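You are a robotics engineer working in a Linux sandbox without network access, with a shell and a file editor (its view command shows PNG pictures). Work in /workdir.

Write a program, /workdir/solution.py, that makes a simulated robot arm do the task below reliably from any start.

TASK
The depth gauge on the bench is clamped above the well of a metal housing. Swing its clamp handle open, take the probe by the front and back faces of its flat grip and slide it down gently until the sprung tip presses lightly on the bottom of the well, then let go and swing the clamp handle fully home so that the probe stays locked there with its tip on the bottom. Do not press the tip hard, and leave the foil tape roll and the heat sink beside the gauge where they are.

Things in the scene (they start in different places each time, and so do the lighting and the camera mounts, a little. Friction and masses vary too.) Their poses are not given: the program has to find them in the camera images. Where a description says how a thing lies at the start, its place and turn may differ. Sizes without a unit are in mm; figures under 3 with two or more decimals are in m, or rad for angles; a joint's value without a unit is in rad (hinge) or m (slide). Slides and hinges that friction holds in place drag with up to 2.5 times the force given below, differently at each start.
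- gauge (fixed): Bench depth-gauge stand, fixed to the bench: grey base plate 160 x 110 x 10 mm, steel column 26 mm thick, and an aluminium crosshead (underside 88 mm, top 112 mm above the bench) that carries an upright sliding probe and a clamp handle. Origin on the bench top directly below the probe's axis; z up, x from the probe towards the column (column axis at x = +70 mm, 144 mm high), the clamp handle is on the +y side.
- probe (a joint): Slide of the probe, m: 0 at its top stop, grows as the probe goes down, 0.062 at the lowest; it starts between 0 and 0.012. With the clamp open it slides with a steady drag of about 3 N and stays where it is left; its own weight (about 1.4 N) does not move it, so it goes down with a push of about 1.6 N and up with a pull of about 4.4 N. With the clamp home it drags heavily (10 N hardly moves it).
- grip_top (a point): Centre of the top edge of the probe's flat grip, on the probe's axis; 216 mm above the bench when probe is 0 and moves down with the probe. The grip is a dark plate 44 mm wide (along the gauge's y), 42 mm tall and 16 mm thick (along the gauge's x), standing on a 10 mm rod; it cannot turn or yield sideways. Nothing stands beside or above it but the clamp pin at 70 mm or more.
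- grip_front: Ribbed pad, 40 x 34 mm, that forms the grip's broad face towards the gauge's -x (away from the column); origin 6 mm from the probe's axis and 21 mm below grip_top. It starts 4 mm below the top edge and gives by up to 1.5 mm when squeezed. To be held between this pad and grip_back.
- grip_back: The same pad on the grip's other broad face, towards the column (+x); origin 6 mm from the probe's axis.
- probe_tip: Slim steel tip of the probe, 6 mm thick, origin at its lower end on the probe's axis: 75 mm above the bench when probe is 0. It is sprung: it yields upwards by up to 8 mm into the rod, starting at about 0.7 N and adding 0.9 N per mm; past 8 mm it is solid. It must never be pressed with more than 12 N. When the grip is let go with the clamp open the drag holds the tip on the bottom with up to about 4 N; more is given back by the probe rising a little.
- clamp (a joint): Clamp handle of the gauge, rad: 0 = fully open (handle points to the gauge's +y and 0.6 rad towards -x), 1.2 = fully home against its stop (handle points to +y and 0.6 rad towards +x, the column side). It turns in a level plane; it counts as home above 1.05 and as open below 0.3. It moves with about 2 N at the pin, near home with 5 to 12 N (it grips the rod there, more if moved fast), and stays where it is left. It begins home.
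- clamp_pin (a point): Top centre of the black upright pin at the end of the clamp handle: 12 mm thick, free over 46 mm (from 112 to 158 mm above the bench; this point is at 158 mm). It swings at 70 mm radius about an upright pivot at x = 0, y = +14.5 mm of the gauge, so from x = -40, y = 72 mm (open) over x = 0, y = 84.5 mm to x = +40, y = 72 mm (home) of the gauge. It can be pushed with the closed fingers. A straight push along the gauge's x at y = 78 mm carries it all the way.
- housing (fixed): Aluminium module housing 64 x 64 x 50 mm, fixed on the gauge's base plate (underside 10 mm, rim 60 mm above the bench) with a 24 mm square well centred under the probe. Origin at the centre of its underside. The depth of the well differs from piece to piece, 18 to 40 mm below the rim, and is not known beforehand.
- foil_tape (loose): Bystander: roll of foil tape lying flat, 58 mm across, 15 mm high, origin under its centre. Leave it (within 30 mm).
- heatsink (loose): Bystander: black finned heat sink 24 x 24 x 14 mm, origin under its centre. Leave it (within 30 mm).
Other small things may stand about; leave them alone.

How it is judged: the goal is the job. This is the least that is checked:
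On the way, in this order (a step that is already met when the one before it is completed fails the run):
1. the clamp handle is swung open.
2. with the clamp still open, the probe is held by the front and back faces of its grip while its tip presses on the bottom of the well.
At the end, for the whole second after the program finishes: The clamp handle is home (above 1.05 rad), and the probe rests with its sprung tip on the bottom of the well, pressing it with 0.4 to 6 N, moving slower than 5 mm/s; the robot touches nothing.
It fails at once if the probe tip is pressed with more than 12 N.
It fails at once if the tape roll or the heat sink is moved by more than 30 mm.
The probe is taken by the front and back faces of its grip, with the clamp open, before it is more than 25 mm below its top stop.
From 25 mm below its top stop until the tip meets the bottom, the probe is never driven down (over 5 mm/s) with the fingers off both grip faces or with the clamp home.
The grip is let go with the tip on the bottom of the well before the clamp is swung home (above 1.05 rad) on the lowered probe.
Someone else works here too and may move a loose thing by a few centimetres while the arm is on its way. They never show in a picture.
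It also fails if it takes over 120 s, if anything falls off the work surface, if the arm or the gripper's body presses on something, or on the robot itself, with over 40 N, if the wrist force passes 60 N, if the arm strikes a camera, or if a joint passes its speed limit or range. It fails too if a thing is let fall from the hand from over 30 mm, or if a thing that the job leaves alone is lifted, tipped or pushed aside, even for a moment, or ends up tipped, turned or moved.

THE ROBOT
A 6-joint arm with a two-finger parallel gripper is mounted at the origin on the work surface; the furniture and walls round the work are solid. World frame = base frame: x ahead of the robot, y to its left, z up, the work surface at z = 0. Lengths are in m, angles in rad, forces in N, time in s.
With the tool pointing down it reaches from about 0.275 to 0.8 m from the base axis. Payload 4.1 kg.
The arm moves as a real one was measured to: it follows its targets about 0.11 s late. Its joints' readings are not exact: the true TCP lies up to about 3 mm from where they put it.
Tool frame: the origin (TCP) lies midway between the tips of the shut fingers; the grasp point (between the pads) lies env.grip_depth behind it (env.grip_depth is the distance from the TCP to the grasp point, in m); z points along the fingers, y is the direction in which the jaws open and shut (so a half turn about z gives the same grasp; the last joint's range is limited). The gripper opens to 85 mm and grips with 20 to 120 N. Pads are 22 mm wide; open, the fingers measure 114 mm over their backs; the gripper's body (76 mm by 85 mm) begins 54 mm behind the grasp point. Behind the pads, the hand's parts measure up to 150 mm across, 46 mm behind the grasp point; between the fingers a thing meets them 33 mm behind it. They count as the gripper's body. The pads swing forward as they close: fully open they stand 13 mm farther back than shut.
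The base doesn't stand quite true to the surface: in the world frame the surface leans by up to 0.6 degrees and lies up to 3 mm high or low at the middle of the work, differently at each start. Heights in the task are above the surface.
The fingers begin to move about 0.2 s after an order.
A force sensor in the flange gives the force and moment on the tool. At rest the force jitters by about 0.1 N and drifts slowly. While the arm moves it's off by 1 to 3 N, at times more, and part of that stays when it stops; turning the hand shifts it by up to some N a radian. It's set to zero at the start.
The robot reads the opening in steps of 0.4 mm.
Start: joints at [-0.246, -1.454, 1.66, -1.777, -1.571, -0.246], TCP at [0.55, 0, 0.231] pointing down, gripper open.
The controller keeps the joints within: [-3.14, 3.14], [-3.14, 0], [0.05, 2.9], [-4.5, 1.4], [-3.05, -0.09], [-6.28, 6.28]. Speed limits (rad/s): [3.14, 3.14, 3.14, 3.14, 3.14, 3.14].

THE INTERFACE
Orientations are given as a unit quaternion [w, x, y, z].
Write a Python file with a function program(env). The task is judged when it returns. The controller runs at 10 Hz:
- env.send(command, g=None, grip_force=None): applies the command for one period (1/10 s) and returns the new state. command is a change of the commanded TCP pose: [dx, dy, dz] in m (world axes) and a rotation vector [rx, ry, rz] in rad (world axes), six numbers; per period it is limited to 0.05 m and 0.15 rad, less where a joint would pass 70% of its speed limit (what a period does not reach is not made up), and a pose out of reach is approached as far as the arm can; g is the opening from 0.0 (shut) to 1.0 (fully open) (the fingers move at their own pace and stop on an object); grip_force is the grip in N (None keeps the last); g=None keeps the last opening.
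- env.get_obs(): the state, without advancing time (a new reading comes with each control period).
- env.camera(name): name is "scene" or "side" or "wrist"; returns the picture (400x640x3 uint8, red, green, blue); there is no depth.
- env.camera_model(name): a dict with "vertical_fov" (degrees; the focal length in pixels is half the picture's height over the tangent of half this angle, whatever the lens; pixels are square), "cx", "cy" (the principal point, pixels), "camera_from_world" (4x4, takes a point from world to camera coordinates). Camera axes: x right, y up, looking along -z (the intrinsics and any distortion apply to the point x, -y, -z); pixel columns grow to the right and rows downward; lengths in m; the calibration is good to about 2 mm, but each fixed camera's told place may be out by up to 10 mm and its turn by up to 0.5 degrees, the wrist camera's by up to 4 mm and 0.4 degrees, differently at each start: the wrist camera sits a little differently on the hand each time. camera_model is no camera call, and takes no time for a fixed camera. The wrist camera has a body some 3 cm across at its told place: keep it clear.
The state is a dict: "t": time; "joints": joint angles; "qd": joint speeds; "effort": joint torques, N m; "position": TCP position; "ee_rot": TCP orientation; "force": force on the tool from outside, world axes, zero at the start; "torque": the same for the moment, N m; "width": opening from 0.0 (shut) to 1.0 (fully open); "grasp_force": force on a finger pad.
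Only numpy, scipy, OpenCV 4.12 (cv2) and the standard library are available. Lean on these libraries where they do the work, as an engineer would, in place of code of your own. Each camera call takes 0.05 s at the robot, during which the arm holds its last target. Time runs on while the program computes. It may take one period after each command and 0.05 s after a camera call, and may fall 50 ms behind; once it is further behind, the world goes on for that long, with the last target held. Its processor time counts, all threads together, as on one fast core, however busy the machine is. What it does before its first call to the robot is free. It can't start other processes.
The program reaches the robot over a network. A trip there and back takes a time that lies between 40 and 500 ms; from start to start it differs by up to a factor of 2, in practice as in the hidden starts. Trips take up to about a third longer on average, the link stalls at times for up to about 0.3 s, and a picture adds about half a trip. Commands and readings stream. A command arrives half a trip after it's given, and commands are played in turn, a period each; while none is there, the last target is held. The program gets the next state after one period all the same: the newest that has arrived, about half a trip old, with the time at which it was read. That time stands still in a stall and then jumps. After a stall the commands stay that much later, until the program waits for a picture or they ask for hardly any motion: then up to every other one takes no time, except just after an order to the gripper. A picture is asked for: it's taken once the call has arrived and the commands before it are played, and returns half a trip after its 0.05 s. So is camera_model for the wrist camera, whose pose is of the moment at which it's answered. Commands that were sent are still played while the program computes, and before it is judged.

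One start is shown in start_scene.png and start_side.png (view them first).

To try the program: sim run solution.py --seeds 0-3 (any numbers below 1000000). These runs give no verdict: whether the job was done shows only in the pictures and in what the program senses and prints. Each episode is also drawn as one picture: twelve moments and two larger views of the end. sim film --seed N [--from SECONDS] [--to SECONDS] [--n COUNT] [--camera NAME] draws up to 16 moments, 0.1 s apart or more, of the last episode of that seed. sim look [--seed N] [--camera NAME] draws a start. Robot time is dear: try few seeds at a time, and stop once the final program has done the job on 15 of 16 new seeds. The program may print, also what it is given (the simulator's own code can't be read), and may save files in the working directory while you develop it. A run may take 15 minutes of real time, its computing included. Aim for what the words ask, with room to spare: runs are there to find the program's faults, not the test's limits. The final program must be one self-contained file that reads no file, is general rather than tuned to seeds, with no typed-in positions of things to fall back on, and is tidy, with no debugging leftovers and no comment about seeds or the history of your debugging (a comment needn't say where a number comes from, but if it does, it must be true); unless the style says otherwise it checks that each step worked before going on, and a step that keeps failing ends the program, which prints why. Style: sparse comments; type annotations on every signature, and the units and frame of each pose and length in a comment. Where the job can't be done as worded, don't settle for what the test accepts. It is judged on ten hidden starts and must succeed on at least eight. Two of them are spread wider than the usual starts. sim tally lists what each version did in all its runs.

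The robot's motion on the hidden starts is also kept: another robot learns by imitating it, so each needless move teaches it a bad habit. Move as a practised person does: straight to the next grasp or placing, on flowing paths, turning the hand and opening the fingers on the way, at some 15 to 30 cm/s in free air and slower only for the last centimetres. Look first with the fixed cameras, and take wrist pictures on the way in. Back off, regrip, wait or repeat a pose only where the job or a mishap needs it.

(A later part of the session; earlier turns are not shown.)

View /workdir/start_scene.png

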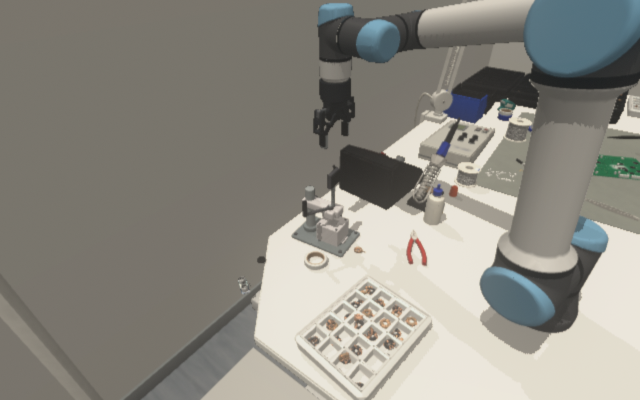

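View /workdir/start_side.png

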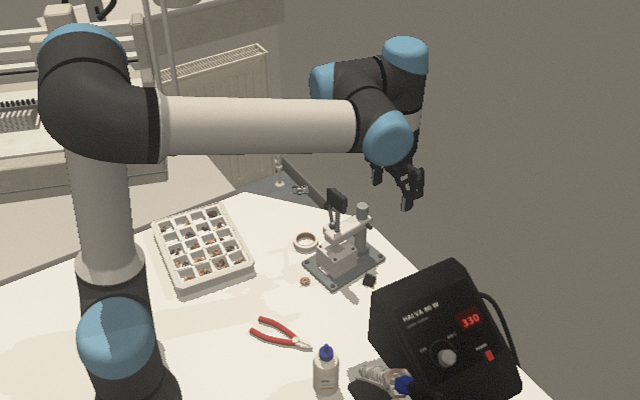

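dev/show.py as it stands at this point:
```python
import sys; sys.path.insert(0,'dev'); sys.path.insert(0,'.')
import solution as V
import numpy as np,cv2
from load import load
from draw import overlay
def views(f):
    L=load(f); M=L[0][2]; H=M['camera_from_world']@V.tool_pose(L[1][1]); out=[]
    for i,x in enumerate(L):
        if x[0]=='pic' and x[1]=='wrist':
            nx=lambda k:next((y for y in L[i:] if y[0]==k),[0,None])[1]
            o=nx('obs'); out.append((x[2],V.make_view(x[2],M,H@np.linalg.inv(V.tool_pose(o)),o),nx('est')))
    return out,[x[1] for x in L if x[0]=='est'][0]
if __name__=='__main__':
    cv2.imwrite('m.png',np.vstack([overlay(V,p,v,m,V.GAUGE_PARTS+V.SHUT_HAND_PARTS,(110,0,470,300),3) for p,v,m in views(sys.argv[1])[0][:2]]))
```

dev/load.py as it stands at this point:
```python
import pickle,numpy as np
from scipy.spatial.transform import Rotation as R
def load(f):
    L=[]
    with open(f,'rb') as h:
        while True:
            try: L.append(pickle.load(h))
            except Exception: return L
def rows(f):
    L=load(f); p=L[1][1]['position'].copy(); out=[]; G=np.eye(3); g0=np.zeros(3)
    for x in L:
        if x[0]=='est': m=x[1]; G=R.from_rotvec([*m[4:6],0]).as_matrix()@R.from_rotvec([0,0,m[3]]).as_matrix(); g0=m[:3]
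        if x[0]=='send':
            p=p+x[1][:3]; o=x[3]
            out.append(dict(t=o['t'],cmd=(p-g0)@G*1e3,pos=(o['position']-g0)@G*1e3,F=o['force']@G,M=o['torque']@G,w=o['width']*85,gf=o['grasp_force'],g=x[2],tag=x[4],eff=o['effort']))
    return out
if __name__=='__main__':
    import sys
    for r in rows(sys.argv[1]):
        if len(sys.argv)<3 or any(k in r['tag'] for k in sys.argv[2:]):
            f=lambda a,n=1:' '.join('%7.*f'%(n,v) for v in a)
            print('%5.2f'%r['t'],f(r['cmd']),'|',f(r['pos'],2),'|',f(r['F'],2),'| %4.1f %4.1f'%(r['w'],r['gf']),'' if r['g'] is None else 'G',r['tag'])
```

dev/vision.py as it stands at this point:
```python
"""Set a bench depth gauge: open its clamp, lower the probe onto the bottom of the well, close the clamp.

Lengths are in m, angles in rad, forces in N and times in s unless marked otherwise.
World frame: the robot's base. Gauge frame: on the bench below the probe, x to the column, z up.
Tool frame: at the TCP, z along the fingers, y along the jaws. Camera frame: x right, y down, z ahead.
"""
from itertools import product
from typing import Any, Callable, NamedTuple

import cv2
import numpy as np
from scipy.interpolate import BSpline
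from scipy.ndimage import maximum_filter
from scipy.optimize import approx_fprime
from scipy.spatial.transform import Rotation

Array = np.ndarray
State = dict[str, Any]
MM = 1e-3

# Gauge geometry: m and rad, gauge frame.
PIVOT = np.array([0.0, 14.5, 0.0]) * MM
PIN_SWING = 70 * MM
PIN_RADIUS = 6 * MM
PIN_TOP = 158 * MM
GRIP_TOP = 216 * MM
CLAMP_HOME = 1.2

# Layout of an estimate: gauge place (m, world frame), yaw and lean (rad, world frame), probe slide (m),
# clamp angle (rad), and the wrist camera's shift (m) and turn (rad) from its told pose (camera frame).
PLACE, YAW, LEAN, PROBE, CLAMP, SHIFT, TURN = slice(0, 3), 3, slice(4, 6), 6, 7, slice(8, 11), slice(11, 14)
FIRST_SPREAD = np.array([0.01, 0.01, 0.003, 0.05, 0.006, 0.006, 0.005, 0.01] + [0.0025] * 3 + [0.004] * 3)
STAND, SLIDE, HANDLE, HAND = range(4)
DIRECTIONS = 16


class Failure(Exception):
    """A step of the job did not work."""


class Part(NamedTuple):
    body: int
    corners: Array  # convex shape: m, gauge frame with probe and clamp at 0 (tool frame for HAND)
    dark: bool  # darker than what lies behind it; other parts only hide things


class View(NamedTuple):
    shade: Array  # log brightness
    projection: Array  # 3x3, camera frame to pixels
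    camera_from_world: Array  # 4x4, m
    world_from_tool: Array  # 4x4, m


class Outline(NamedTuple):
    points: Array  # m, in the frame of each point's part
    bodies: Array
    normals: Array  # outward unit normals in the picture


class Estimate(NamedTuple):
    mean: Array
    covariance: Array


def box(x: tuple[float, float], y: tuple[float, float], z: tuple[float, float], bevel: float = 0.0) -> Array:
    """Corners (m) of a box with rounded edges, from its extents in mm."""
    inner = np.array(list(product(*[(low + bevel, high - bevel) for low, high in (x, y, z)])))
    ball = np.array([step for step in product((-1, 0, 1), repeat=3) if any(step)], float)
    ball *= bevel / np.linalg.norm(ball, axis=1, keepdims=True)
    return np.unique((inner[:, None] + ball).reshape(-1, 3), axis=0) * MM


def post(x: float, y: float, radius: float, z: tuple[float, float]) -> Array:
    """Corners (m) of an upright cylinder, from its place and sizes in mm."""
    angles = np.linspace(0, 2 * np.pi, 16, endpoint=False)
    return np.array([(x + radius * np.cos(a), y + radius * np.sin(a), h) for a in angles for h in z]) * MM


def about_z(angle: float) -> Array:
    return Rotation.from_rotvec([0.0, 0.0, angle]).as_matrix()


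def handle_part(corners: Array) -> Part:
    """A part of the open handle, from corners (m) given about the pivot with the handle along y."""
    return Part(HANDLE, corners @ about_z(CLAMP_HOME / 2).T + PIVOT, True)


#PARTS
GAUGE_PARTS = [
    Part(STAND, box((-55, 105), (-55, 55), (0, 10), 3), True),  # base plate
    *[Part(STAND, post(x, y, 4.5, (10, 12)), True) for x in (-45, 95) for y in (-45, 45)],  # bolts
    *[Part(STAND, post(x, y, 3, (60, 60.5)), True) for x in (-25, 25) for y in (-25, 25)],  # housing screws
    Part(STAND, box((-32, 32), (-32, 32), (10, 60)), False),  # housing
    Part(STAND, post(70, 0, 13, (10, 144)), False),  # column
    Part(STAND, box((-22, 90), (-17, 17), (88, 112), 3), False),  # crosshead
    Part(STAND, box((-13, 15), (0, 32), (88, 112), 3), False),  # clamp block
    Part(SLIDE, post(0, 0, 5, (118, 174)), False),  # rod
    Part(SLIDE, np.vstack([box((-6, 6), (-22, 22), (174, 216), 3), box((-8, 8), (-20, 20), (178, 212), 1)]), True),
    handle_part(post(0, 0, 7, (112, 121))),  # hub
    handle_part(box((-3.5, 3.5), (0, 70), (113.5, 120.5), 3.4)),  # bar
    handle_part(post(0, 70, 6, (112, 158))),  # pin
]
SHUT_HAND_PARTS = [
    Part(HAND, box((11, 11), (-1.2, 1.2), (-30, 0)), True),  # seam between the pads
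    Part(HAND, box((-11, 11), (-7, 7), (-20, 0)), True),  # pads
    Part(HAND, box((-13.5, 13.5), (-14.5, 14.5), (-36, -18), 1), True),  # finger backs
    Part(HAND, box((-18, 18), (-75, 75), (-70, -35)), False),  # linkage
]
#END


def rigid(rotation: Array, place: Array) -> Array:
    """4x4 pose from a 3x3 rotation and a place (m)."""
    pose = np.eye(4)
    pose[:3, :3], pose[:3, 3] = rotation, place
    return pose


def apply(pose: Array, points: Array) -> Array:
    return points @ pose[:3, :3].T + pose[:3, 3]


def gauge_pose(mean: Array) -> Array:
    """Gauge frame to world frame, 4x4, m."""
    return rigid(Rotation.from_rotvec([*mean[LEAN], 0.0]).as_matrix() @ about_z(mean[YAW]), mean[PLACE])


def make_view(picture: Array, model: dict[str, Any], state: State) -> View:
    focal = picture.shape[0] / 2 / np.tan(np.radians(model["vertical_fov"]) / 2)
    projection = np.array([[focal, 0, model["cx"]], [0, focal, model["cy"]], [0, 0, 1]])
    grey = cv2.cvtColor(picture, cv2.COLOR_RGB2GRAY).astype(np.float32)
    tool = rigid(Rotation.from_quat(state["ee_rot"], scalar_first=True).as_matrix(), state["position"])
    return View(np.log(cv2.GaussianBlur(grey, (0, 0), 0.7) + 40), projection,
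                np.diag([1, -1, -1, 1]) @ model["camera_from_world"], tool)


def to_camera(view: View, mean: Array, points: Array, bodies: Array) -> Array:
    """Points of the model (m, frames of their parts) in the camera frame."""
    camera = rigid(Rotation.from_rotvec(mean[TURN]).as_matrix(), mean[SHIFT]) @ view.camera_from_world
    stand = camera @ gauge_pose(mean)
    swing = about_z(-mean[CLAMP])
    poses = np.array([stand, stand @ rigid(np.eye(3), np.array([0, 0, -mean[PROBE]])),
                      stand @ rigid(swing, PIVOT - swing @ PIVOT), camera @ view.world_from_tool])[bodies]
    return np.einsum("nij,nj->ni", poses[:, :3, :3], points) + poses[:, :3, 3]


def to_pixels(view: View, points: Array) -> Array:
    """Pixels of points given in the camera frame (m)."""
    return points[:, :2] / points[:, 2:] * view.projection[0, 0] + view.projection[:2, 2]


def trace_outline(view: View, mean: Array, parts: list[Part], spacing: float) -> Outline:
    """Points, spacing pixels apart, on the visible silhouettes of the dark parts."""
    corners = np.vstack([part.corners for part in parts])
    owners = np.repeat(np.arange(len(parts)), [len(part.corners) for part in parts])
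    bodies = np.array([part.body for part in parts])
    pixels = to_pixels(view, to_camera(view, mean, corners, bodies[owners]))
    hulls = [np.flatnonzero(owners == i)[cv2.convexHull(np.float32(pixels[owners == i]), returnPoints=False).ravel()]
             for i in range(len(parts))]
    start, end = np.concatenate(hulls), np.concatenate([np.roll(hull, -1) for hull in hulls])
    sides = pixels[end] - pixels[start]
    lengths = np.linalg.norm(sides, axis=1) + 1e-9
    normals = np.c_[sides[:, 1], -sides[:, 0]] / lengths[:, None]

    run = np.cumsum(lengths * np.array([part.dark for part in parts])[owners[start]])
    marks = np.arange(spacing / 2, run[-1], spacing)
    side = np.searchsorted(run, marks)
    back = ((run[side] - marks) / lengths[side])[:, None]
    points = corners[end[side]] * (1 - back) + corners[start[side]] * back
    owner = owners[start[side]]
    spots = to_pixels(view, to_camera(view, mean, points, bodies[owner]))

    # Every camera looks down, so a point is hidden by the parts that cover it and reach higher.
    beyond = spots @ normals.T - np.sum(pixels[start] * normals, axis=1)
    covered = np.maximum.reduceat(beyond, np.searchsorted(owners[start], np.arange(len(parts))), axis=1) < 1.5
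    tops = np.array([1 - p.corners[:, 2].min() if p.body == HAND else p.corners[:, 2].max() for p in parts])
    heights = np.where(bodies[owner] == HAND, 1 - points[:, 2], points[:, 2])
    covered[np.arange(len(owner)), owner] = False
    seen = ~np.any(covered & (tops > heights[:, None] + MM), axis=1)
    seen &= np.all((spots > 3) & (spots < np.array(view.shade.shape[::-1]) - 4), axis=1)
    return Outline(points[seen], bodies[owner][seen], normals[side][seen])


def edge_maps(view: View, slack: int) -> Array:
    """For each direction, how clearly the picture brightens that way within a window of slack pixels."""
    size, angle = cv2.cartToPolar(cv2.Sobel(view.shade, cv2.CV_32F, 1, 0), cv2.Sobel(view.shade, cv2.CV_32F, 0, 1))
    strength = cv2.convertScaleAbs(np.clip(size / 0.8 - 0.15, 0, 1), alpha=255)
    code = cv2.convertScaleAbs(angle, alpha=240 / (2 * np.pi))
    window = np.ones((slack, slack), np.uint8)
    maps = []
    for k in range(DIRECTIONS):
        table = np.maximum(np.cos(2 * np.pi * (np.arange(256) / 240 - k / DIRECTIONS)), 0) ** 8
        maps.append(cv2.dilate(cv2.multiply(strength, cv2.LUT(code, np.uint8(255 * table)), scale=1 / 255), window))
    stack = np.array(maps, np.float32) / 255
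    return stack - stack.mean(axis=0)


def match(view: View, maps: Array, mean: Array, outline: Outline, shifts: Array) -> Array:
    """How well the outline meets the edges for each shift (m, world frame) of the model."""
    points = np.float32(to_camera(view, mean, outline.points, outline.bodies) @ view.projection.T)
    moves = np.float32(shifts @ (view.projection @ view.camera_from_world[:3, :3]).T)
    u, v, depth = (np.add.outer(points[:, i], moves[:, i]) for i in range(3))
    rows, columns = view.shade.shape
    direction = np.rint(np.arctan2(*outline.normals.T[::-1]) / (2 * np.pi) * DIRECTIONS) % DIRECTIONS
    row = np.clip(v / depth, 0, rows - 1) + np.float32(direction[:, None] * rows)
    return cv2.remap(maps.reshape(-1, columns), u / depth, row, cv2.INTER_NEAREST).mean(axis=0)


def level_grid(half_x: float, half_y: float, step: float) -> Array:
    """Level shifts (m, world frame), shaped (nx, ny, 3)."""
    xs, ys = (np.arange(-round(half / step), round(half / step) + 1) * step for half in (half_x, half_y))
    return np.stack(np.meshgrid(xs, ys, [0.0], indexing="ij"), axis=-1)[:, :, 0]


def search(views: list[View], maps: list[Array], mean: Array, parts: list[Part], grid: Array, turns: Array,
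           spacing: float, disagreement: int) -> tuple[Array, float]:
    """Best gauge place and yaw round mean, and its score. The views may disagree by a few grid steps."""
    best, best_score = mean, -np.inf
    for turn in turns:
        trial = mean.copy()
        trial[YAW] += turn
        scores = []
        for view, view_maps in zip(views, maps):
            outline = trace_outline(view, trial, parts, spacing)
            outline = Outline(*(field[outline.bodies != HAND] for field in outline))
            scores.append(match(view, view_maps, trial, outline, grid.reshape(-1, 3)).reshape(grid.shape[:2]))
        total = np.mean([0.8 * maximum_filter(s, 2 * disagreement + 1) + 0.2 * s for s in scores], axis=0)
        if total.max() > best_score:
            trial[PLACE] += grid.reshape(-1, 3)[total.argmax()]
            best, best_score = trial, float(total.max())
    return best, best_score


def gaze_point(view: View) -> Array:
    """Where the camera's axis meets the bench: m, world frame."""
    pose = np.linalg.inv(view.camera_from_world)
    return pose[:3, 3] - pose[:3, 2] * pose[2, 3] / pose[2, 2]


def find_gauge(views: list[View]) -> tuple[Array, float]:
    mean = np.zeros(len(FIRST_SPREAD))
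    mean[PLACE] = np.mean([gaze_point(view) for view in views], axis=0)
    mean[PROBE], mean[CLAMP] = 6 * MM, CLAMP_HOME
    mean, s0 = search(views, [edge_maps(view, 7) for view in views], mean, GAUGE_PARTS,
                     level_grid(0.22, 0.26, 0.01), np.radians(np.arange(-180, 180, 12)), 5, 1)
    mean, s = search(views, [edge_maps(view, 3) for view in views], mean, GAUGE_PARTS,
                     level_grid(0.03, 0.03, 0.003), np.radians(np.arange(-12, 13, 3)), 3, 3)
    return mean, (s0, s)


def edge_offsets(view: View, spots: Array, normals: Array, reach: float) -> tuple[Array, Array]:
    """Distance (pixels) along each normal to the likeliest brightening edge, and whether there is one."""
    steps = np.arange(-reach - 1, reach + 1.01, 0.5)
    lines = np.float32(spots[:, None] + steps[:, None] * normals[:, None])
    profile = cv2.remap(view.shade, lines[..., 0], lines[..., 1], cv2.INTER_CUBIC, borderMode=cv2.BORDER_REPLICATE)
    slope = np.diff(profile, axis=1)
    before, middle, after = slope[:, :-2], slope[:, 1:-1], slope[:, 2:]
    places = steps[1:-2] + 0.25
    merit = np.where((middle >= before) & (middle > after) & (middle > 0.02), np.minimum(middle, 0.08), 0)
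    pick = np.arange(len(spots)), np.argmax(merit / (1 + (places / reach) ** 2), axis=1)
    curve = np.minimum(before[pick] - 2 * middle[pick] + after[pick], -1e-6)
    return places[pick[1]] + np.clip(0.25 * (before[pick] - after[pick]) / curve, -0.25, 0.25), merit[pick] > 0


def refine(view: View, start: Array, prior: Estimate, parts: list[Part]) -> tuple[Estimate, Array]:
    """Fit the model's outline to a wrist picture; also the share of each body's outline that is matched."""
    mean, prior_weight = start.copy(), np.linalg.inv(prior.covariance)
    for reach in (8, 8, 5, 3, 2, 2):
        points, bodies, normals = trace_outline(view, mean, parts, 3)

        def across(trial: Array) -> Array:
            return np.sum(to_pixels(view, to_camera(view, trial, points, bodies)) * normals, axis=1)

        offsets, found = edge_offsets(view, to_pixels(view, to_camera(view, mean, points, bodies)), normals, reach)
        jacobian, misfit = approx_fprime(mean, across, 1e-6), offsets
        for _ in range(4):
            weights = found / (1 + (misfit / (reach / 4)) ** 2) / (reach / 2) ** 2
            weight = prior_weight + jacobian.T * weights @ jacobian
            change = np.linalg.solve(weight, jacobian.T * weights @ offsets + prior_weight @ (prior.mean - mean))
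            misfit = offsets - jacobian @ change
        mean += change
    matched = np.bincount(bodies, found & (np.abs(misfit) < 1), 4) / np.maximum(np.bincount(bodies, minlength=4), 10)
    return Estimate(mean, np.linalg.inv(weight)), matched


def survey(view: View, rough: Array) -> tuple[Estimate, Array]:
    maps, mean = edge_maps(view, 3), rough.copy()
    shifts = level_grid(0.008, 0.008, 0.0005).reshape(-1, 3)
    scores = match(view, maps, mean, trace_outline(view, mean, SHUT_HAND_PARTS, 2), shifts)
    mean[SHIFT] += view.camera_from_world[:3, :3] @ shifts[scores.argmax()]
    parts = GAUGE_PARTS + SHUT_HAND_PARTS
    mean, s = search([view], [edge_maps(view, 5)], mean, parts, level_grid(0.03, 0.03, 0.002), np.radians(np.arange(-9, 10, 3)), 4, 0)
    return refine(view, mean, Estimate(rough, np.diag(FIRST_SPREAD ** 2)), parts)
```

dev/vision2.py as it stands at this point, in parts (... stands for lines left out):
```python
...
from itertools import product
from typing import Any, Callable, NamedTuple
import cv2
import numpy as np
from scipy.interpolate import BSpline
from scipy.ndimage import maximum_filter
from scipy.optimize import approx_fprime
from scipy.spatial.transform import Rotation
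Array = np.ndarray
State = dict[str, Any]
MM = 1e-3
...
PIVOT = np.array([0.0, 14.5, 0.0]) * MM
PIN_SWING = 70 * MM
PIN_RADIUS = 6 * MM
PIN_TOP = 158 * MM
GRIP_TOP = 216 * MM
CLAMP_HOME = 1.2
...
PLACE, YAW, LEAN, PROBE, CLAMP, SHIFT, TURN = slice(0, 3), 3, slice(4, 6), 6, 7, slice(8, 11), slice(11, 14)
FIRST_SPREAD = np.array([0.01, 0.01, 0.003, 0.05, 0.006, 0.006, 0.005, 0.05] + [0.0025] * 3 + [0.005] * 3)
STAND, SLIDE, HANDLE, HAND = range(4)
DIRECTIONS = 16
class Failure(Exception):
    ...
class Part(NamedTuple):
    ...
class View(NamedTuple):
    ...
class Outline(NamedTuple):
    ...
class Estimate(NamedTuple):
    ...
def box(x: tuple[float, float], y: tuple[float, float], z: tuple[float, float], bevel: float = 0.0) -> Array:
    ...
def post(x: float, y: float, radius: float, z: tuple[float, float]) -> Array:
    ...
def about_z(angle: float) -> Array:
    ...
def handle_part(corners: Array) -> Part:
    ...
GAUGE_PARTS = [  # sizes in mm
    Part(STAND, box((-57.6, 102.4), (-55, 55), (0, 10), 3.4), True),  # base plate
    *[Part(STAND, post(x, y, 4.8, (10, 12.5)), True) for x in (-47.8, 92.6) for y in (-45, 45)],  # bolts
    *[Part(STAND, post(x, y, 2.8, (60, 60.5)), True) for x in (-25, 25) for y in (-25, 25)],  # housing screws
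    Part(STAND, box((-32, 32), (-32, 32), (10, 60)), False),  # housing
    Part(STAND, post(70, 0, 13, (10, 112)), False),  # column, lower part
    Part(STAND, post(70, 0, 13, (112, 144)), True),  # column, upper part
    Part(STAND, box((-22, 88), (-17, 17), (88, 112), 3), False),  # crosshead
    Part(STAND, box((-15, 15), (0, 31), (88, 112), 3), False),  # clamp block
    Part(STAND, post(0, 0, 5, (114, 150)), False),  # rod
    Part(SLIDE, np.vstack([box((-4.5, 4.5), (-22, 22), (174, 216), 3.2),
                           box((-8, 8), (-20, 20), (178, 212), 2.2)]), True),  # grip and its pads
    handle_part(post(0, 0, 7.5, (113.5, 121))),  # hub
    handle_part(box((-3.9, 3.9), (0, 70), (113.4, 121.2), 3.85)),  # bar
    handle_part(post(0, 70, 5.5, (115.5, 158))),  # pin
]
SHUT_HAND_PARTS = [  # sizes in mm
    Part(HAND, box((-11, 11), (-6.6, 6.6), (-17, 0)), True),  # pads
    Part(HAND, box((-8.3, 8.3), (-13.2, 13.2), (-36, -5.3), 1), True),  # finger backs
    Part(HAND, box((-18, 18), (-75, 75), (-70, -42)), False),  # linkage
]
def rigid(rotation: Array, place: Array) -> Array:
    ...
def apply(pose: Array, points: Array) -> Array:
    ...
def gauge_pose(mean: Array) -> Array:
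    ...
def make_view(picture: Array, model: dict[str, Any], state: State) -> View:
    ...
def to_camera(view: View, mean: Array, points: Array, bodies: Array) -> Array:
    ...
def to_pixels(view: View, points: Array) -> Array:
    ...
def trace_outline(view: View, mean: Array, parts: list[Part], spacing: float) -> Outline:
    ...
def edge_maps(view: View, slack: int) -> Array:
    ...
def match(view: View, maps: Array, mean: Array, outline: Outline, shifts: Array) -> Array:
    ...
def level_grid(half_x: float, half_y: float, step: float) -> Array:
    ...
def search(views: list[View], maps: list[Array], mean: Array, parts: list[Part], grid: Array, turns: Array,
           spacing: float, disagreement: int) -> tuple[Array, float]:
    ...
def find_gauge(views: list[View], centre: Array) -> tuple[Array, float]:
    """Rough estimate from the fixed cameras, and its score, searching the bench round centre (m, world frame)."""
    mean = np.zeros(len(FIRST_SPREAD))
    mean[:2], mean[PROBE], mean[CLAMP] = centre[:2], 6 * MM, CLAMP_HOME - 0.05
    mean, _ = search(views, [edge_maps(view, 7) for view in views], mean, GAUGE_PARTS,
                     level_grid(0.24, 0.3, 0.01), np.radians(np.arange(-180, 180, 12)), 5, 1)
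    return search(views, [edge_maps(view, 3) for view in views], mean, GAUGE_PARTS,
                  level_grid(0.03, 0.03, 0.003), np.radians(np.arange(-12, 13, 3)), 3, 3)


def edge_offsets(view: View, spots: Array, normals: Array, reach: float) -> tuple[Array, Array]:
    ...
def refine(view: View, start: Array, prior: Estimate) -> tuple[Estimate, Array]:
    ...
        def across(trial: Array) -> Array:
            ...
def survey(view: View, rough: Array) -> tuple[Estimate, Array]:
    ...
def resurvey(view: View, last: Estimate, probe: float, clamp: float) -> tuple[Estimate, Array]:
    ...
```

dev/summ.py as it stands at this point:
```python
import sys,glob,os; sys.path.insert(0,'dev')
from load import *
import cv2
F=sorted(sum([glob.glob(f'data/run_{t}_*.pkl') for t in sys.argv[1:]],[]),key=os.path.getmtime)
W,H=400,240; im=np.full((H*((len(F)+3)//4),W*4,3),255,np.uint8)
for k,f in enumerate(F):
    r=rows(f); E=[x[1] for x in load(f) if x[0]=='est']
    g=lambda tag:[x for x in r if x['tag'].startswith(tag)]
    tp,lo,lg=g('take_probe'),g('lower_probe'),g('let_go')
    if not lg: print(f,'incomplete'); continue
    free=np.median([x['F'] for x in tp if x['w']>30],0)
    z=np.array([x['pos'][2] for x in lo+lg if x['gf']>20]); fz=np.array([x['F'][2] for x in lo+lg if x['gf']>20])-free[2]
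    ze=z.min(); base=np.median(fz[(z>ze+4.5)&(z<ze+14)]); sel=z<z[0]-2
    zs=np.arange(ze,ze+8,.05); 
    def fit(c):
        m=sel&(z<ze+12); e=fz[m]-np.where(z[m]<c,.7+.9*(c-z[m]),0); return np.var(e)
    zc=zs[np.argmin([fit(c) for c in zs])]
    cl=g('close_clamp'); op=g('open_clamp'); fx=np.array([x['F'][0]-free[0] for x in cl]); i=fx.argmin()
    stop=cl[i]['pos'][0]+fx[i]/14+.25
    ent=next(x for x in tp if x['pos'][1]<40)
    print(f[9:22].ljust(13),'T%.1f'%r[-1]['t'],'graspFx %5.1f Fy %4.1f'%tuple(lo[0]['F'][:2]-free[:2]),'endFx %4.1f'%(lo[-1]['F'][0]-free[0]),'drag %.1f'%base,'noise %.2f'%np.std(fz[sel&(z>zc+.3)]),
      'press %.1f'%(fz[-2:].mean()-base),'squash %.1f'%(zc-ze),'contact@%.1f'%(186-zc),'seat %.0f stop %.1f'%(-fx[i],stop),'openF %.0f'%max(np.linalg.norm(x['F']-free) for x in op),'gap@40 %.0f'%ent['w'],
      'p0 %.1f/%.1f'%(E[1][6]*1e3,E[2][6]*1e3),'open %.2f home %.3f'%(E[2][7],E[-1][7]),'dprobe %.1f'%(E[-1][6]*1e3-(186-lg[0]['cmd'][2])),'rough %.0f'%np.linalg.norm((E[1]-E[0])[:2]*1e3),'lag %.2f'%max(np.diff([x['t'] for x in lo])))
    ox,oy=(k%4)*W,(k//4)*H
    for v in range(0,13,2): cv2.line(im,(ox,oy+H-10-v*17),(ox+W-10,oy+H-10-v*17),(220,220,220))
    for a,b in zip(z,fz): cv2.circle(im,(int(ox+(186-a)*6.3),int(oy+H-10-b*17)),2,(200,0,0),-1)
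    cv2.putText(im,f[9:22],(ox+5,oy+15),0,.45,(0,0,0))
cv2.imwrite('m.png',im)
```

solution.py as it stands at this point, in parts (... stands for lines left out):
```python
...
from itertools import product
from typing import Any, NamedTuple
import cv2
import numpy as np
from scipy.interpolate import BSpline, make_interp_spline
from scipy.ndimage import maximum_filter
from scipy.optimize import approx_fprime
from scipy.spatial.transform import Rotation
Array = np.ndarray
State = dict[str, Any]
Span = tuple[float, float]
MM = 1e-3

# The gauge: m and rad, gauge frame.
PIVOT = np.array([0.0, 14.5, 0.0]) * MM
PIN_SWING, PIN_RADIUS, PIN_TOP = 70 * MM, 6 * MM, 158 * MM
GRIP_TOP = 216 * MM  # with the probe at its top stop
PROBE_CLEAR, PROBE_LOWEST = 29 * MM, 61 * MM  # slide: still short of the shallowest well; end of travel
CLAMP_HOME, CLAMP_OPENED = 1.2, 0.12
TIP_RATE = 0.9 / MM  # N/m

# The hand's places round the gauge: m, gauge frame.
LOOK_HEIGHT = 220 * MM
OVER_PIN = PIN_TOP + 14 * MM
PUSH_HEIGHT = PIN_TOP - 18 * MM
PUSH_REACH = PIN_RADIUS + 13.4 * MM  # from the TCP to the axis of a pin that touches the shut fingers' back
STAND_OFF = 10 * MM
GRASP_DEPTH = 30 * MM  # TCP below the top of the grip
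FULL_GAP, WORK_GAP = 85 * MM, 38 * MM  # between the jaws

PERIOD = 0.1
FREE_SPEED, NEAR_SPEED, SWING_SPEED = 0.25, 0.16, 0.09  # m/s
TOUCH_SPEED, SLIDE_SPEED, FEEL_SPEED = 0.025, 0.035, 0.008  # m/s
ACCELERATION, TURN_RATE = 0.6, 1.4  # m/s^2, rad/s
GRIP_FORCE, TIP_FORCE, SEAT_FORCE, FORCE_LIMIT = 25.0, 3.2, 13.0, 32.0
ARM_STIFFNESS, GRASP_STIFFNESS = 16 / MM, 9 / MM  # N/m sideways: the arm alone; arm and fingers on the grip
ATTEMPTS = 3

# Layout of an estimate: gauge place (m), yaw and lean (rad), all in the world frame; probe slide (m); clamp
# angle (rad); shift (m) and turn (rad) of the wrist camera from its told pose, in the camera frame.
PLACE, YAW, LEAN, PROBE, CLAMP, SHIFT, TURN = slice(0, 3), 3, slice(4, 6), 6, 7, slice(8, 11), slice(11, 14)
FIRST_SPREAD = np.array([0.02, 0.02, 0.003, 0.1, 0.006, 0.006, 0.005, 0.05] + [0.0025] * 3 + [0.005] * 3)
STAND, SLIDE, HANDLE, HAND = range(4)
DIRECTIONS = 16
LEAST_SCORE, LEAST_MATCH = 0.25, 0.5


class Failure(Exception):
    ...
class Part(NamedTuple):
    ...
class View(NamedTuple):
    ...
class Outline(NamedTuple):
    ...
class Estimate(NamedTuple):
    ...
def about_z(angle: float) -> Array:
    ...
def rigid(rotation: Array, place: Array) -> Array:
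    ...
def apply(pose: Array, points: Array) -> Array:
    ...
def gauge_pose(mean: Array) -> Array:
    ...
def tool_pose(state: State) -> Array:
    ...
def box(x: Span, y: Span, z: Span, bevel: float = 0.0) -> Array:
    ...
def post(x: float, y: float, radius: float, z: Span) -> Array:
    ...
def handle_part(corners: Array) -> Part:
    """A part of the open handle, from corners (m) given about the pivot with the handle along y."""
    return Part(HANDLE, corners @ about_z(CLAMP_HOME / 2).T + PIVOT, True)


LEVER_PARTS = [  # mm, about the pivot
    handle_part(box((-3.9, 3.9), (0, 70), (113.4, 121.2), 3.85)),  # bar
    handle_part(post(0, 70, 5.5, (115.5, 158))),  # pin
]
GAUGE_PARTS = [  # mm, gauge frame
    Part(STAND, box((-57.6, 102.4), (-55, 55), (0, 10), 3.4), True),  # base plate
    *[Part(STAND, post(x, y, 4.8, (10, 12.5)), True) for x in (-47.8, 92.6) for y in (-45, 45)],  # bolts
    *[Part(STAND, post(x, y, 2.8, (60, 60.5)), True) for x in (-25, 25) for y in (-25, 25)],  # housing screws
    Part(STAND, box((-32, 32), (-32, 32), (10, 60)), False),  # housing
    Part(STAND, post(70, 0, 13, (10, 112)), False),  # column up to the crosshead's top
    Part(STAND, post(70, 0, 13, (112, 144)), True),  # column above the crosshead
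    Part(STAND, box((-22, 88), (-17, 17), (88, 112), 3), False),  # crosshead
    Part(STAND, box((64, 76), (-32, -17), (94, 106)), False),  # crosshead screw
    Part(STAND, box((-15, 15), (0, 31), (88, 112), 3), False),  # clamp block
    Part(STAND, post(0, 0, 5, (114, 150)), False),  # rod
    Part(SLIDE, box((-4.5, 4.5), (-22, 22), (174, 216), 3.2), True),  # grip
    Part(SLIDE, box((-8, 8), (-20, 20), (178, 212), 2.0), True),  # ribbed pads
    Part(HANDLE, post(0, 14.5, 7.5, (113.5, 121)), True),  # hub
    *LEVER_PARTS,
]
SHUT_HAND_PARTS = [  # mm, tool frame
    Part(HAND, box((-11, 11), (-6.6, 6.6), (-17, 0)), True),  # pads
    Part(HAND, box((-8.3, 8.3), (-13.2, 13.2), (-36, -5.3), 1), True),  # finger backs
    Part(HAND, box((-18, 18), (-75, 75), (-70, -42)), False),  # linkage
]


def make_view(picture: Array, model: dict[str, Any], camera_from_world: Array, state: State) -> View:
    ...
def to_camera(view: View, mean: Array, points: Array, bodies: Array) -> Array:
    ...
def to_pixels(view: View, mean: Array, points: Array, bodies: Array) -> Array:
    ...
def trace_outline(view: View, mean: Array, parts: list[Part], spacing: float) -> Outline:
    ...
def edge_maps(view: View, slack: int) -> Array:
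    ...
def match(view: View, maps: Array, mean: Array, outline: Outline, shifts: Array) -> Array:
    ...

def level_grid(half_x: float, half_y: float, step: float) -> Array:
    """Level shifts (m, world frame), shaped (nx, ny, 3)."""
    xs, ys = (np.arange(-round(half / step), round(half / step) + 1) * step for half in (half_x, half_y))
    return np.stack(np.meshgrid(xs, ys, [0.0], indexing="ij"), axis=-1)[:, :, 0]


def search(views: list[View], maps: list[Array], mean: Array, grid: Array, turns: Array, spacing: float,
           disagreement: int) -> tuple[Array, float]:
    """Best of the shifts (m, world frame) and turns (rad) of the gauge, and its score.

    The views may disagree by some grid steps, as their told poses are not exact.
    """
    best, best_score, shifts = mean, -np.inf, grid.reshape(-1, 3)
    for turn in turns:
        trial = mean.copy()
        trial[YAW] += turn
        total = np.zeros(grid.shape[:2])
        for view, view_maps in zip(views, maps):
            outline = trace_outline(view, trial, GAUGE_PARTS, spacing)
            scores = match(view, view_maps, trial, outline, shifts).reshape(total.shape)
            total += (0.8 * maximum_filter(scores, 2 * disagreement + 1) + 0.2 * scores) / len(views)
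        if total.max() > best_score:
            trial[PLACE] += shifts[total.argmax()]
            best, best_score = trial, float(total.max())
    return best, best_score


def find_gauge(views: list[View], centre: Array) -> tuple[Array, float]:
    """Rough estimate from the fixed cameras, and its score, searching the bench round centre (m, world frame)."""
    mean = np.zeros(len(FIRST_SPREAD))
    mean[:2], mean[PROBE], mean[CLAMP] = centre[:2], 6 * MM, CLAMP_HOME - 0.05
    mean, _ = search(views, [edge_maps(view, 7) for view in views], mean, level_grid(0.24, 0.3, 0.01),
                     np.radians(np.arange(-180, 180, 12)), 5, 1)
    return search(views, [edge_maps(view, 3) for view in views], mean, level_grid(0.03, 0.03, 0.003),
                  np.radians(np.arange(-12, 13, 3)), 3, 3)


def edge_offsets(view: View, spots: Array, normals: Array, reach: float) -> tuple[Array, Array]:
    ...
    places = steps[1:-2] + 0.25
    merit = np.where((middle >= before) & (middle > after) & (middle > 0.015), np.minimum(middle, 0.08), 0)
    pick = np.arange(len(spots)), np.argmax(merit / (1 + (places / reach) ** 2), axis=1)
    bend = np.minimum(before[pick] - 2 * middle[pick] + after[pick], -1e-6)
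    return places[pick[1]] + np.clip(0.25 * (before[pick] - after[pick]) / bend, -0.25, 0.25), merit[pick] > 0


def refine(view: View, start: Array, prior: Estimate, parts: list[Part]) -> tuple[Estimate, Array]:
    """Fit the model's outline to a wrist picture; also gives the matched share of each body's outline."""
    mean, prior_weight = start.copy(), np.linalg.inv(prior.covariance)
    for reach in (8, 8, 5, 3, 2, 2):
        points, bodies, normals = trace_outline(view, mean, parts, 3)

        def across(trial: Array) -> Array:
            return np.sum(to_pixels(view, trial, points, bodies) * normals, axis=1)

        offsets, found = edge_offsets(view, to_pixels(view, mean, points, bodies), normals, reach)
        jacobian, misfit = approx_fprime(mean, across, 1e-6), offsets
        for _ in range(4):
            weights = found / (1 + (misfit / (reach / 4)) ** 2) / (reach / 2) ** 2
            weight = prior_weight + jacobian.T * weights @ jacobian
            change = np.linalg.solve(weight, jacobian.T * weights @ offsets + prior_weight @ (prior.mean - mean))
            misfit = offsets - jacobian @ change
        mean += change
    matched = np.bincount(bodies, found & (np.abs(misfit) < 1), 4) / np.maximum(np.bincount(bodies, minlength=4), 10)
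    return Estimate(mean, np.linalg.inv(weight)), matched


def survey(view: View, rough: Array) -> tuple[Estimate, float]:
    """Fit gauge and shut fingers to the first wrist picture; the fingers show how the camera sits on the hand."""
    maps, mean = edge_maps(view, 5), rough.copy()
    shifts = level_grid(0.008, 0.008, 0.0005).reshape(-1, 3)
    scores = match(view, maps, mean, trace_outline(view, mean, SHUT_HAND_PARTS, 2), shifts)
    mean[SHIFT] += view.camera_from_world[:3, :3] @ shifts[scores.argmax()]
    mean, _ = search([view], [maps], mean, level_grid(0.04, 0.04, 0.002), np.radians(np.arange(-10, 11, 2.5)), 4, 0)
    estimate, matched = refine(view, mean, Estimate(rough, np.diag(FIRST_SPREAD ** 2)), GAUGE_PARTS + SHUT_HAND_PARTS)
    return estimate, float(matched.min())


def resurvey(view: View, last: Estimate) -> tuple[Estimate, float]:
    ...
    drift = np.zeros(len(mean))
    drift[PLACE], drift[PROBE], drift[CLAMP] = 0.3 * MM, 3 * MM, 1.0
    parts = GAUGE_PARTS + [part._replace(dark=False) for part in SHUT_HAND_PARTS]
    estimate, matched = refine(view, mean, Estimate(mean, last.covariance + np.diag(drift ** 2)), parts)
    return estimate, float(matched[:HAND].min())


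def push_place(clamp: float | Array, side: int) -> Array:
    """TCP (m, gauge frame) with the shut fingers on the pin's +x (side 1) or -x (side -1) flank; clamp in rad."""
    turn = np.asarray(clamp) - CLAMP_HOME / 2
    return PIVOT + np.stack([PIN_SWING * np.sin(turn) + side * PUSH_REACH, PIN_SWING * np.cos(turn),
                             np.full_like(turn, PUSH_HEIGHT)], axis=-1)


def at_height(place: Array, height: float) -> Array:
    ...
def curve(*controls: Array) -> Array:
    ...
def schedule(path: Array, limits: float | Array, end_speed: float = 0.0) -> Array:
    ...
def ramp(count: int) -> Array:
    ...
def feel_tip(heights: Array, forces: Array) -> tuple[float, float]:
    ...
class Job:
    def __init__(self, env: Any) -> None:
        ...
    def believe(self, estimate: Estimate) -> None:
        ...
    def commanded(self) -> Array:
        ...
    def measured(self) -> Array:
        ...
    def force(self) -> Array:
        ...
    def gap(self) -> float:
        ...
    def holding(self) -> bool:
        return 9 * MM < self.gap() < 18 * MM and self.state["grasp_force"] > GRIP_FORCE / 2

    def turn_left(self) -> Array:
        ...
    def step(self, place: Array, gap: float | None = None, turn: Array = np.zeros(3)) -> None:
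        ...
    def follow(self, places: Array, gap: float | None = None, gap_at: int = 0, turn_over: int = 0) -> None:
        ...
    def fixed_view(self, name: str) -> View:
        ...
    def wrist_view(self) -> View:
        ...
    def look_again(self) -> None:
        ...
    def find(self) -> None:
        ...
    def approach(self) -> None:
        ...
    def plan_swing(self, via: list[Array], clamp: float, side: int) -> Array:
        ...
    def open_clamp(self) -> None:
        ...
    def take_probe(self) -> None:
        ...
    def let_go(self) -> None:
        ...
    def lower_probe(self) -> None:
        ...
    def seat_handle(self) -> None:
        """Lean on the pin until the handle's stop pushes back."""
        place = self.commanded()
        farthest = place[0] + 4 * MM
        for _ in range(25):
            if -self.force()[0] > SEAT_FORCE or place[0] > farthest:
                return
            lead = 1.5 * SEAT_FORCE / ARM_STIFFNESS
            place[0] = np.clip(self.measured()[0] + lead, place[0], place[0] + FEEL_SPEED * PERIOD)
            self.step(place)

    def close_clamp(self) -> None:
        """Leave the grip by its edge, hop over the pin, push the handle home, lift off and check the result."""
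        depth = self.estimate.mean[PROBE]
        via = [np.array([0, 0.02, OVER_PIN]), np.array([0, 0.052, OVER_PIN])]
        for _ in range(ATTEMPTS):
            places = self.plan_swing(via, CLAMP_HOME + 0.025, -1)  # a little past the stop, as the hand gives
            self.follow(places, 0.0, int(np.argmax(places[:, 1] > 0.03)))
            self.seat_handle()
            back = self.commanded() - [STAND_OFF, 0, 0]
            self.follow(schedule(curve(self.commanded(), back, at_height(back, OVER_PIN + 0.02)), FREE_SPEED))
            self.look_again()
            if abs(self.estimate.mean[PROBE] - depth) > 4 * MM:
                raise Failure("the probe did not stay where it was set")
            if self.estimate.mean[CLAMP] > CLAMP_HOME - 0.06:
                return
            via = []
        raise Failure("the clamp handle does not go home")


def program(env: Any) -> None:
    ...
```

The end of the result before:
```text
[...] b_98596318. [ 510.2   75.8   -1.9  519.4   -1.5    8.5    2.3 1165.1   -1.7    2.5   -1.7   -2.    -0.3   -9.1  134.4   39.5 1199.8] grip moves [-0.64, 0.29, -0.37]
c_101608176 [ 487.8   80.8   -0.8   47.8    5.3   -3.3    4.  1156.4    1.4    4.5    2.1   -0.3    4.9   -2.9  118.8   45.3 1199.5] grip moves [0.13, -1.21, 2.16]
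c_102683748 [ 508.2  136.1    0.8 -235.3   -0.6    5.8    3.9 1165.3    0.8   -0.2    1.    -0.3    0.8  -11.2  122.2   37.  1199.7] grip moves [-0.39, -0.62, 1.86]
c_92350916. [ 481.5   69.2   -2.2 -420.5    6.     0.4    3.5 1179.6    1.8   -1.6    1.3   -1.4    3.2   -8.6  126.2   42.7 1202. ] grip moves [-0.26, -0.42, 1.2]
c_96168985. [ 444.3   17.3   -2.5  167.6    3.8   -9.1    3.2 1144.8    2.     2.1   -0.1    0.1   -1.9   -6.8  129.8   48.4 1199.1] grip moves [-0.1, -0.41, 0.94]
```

```bash
cd /workdir; python3 - <<'E'
s=open('solution.py').read()
def rep(a,b):
    global s
    assert s.count(a)==1,(a,s.count(a)); s=s.replace(a,b)
rep("box((-57.6, 102.4), (-55, 55), (0, 10), 3.4)","box((-58.2, 102.1), (-55.1, 55.1), (0, 10), 4)")
rep("post(x, y, 4.8, (10, 12.5)), True) for x in (-47.8, 92.6)","post(x, y, 4.9, (10, 12)), True) for x in (-48.2, 92.1)")
rep("post(x, y, 2.8,","post(x, y, 3,")
rep('''    Part(SLIDE, box((-4.5, 4.5), (-22, 22), (174, 216), 3.2), True),  # grip
    Part(SLIDE, box((-8, 8), (-20, 20), (178, 212), 2.0), True),  # ribbed pads
''','')
rep("    *LEVER_PARTS,\n","    *LEVER_PARTS,\n    *GRIP_PARTS,\n")
rep("GAUGE_PARTS = [  # mm","""GRIP_PARTS = [  # mm, gauge frame
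    Part(SLIDE, box((-4.9, 4.9), (-21.9, 21.9), (174, 216), 3.1), True),  # plate
    Part(SLIDE, box((-8.25, 8.25), (-20.1, 20.1), (178.5, 211.2), 2), True),  # ribbed pads
]
GAUGE_PARTS = [  # mm""")
rep("(-6.6, 6.6)","(-6.8, 6.8)"); rep("(-13.2, 13.2), (-36, -5.3)","(-13.6, 13.6), (-36, -5.1)"); rep("(115.5, 158)","(116, 158)")
rep("[0.0025] * 3 + [0.005] * 3)","[0.0025] * 3 + [0.005, 0.005, 0.008])")
a,b=s.index("def survey"),s.index("def push_place")
s=s[:a]+'''def scan(view: View, maps: Array, mean: Array, joint: int, values: Array, parts: list[Part]) -> float:
    """The value (m or rad) of one of the gauge's joints at which its parts best meet the edges."""
    trial, scores = mean.copy(), []
    for value in values:
        trial[joint] = value
        scores.append(match(view, maps, trial, trace_outline(view, trial, parts, 4), np.zeros((1, 3))))
    return float(values[np.argmax(scores)])


def only_hiding(parts: list[Part], body: int) -> list[Part]:
    """The parts, with one body's edges left out of the fit."""
    return [part._replace(dark=False) if part.body == body else part for part in parts]


def survey(view: View, rough: Array) -> tuple[Estimate, float]:
    """Fit gauge and shut fingers to the first wrist picture; the fingers show how the camera sits on the hand."""
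    maps, mean, prior = edge_maps(view, 5), rough.copy(), Estimate(rough, np.diag(FIRST_SPREAD ** 2))
    shifts = level_grid(0.008, 0.008, 0.0005).reshape(-1, 3)
    scores = match(view, maps, mean, trace_outline(view, mean, SHUT_HAND_PARTS, 2), shifts)
    mean[SHIFT] += view.camera_from_world[:3, :3] @ shifts[scores.argmax()]
    parts = GAUGE_PARTS + SHUT_HAND_PARTS
    steady = only_hiding(parts, SLIDE)
    mean, _ = search([view], [maps], mean, only_hiding(GAUGE_PARTS, SLIDE), level_grid(0.04, 0.04, 0.002),
                     np.radians(np.arange(-10, 11, 2.5)), 4, 0)
    mean = refine(view, mean, prior, steady, (7, 5, 3))[0].mean
    mean[PROBE] = scan(view, maps, mean, PROBE, np.arange(-4, 18) * MM, GRIP_PARTS)
    estimate, matched = refine(view, mean, prior, parts, (4, 3, 2, 2))
    return estimate, float(matched.min())


def resurvey(view: View, last: Estimate) -> tuple[Estimate, float]:
    """Update the estimate from a later wrist picture, in which the clamp may stand anywhere."""
    mean, maps = last.mean.copy(), edge_maps(view, 5)
    mean[CLAMP] = scan(view, maps, mean, CLAMP, np.arange(0, CLAMP_HOME + 0.01, 0.03), LEVER_PARTS)
    mean[PROBE] = scan(view, maps, mean, PROBE, mean[PROBE] + np.arange(-8, 9) * MM, GRIP_PARTS)
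    drift = np.zeros(len(mean))
    drift[PLACE], drift[PROBE], drift[CLAMP] = 0.3 * MM, 10 * MM, 1.0
    prior = Estimate(mean, last.covariance + np.diag(drift ** 2))
    estimate, matched = refine(view, mean, prior, only_hiding(GAUGE_PARTS + SHUT_HAND_PARTS, HAND), (7, 5, 3, 2, 2))
    return estimate, float(matched[:HAND].min())


'''+s[b:]
rep('''def refine(view: View, start: Array, prior: Estimate, parts: list[Part]) -> tuple[Estimate, Array]:
    """Fit the model's outline to a wrist picture; also gives the matched share of each body's outline."""''','''def refine(view: View, start: Array, prior: Estimate, parts: list[Part],
           reaches: tuple[int, ...]) -> tuple[Estimate, Array]:
    """Fit the outline to the edges within each reach (pixels) in turn; also gives each body's matched share."""''')
rep("for reach in (8, 8, 5, 3, 2, 2):","for reach in reaches:")
rep('''mean: Array, grid: Array, turns: Array, spacing: float,
           disagreement: int)''','''mean: Array, parts: list[Part], grid: Array, turns: Array,
           spacing: float, disagreement: int)''')
rep("trace_outline(view, trial, GAUGE_PARTS, spacing)","trace_outline(view, trial, parts, spacing)")
rep("mean, level_grid(0.24","mean, GAUGE_PARTS, level_grid(0.24"); rep("mean, level_grid(0.03","mean, GAUGE_PARTS, level_grid(0.03")
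rep("29 * MM, 61 * MM","29 * MM, 62 * MM")
rep("25.0, 3.2, 13.0, 32.0","25.0, 3.2, 9.0, 32.0")
rep("ARM_STIFFNESS, GRASP_STIFFNESS = 16 / MM, 9 / MM  # N/m sideways: the arm alone; arm and fingers on the grip","GRASP_STIFFNESS = 10 / MM  # N/m along the jaws, with the grip held")
rep("> GRIP_FORCE / 2","> 0.7 * GRIP_FORCE")
a,b=s.index("        for _ in range(25):"),s.index("    def close_clamp")
s=s[:a]+'''        for i in range(15):
            goal = min(self.measured()[0] + SEAT_LEAD, farthest)
            place[0] = np.clip(goal, place[0], place[0] + FEEL_SPEED * PERIOD)
            self.step(place)
            if i > 0 and -self.force()[0] > SEAT_FORCE:
                return

'''+s[b:]
rep("GRASP_DEPTH = 30","SEAT_LEAD = 1.8 * MM  # most that the command runs ahead of the measured TCP at the handle's stop\nGRASP_DEPTH = 30")
open('solution.py','w').write(s)
E
cat > dev/t4.py <<'E'
import sys,glob,time; sys.path.insert(0,'dev'); sys.path.insert(0,'.')
import solution as V, numpy as np, cv2
from show import views
from load import rows
np.set_printoptions(precision=1,suppress=True,linewidth=220)
rng=np.random.default_rng(0)
def degrade(pic,v,k):
    p=pic.astype(float)
    p=[p,p*.55+95,p*.5,p*1.35][k]+rng.normal(0,[0,2,2,2][k],p.shape)
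    g=cv2.cvtColor(np.uint8(np.clip(p,0,255)),cv2.COLOR_RGB2GRAY).astype(np.float32)
    return v._replace(shade=np.log(cv2.GaussianBlur(g,(0,0),.7)+40))
for f in sorted(sum([glob.glob(f'data/run_{t}_*.pkl') for t in sys.argv[1:]],[])):
    vs,rough=views(f); e1,s1=V.survey(vs[0][1],rough); e2,s2=V.resurvey(vs[1][1],e1)
    d=V.apply(np.linalg.inv(V.gauge_pose(vs[1][2]))@V.gauge_pose(e2.mean),np.array([0,0,.195]))-[0,0,.195]
    worst=np.zeros((4,4)); sm=np.ones(4)
    P=lambda m:np.r_[V.apply(V.gauge_pose(m),np.array([0,0,.15])),m[6]]*1e3
    for k in range(12):
        r=rough.copy(); r[:2]=e1.mean[:2]+rng.uniform(-.03,.03,2); r[3]=e1.mean[3]+rng.uniform(-.15,.15)
        a,sa=V.survey(degrade(*vs[0][:2],k%4),r); b,sb=V.resurvey(degrade(*vs[1][:2],k%4),a)
        worst[k%4]=np.maximum(worst[k%4],np.maximum(abs(P(a.mean)-P(e1.mean)),abs(P(b.mean)-P(e2.mean)))); sm[k%4]=min(sm[k%4],sa,sb)
    print(f[9:20],'probe %.1f %.1f'%(e1.mean[6]*1e3,e2.mean[6]*1e3),'match %.2f %.2f'%(s1,s2),'grip dx %.2f'%(d[0]*1e3),'worst',worst.max(1),sm.round(2).tolist())
E
python3 dev/t4.py b c
```

```text
b_98596318. probe 3.1 2.4 match 0.89 0.87 grip dx -0.44 worst [0.2 0.2 0.3 0.5] [0.86, 0.83, 0.86, 0.88]
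c_101608176 probe 4.4 4.2 match 0.92 0.89 grip dx 0.01 worst [0.2 0.4 0.3 0.4] [0.89, 0.84, 0.89, 0.87]
c_102683748 probe 4.0 4.0 match 0.89 0.89 grip dx -0.01 worst [0.4 0.3 0.6 0.6] [0.88, 0.83, 0.83, 0.85]
c_106551112 probe -0.9 -1.0 match 0.95 0.91 grip dx -0.45 worst [0.2 0.3 0.3 0.4] [0.9, 0.88, 0.9, 0.89]
c_92350916. probe 4.4 3.2 match 0.91 0.93 grip dx -0.06 worst [0.3 0.6 0.3 0.8] [0.91, 0.88, 0.89, 0.81]
c_96168985. probe 3.5 3.1 match 0.95 0.90 grip dx -0.03 worst [0.3 0.3 0.2 0.4] [0.89, 0.88, 0.89, 0.87]
```

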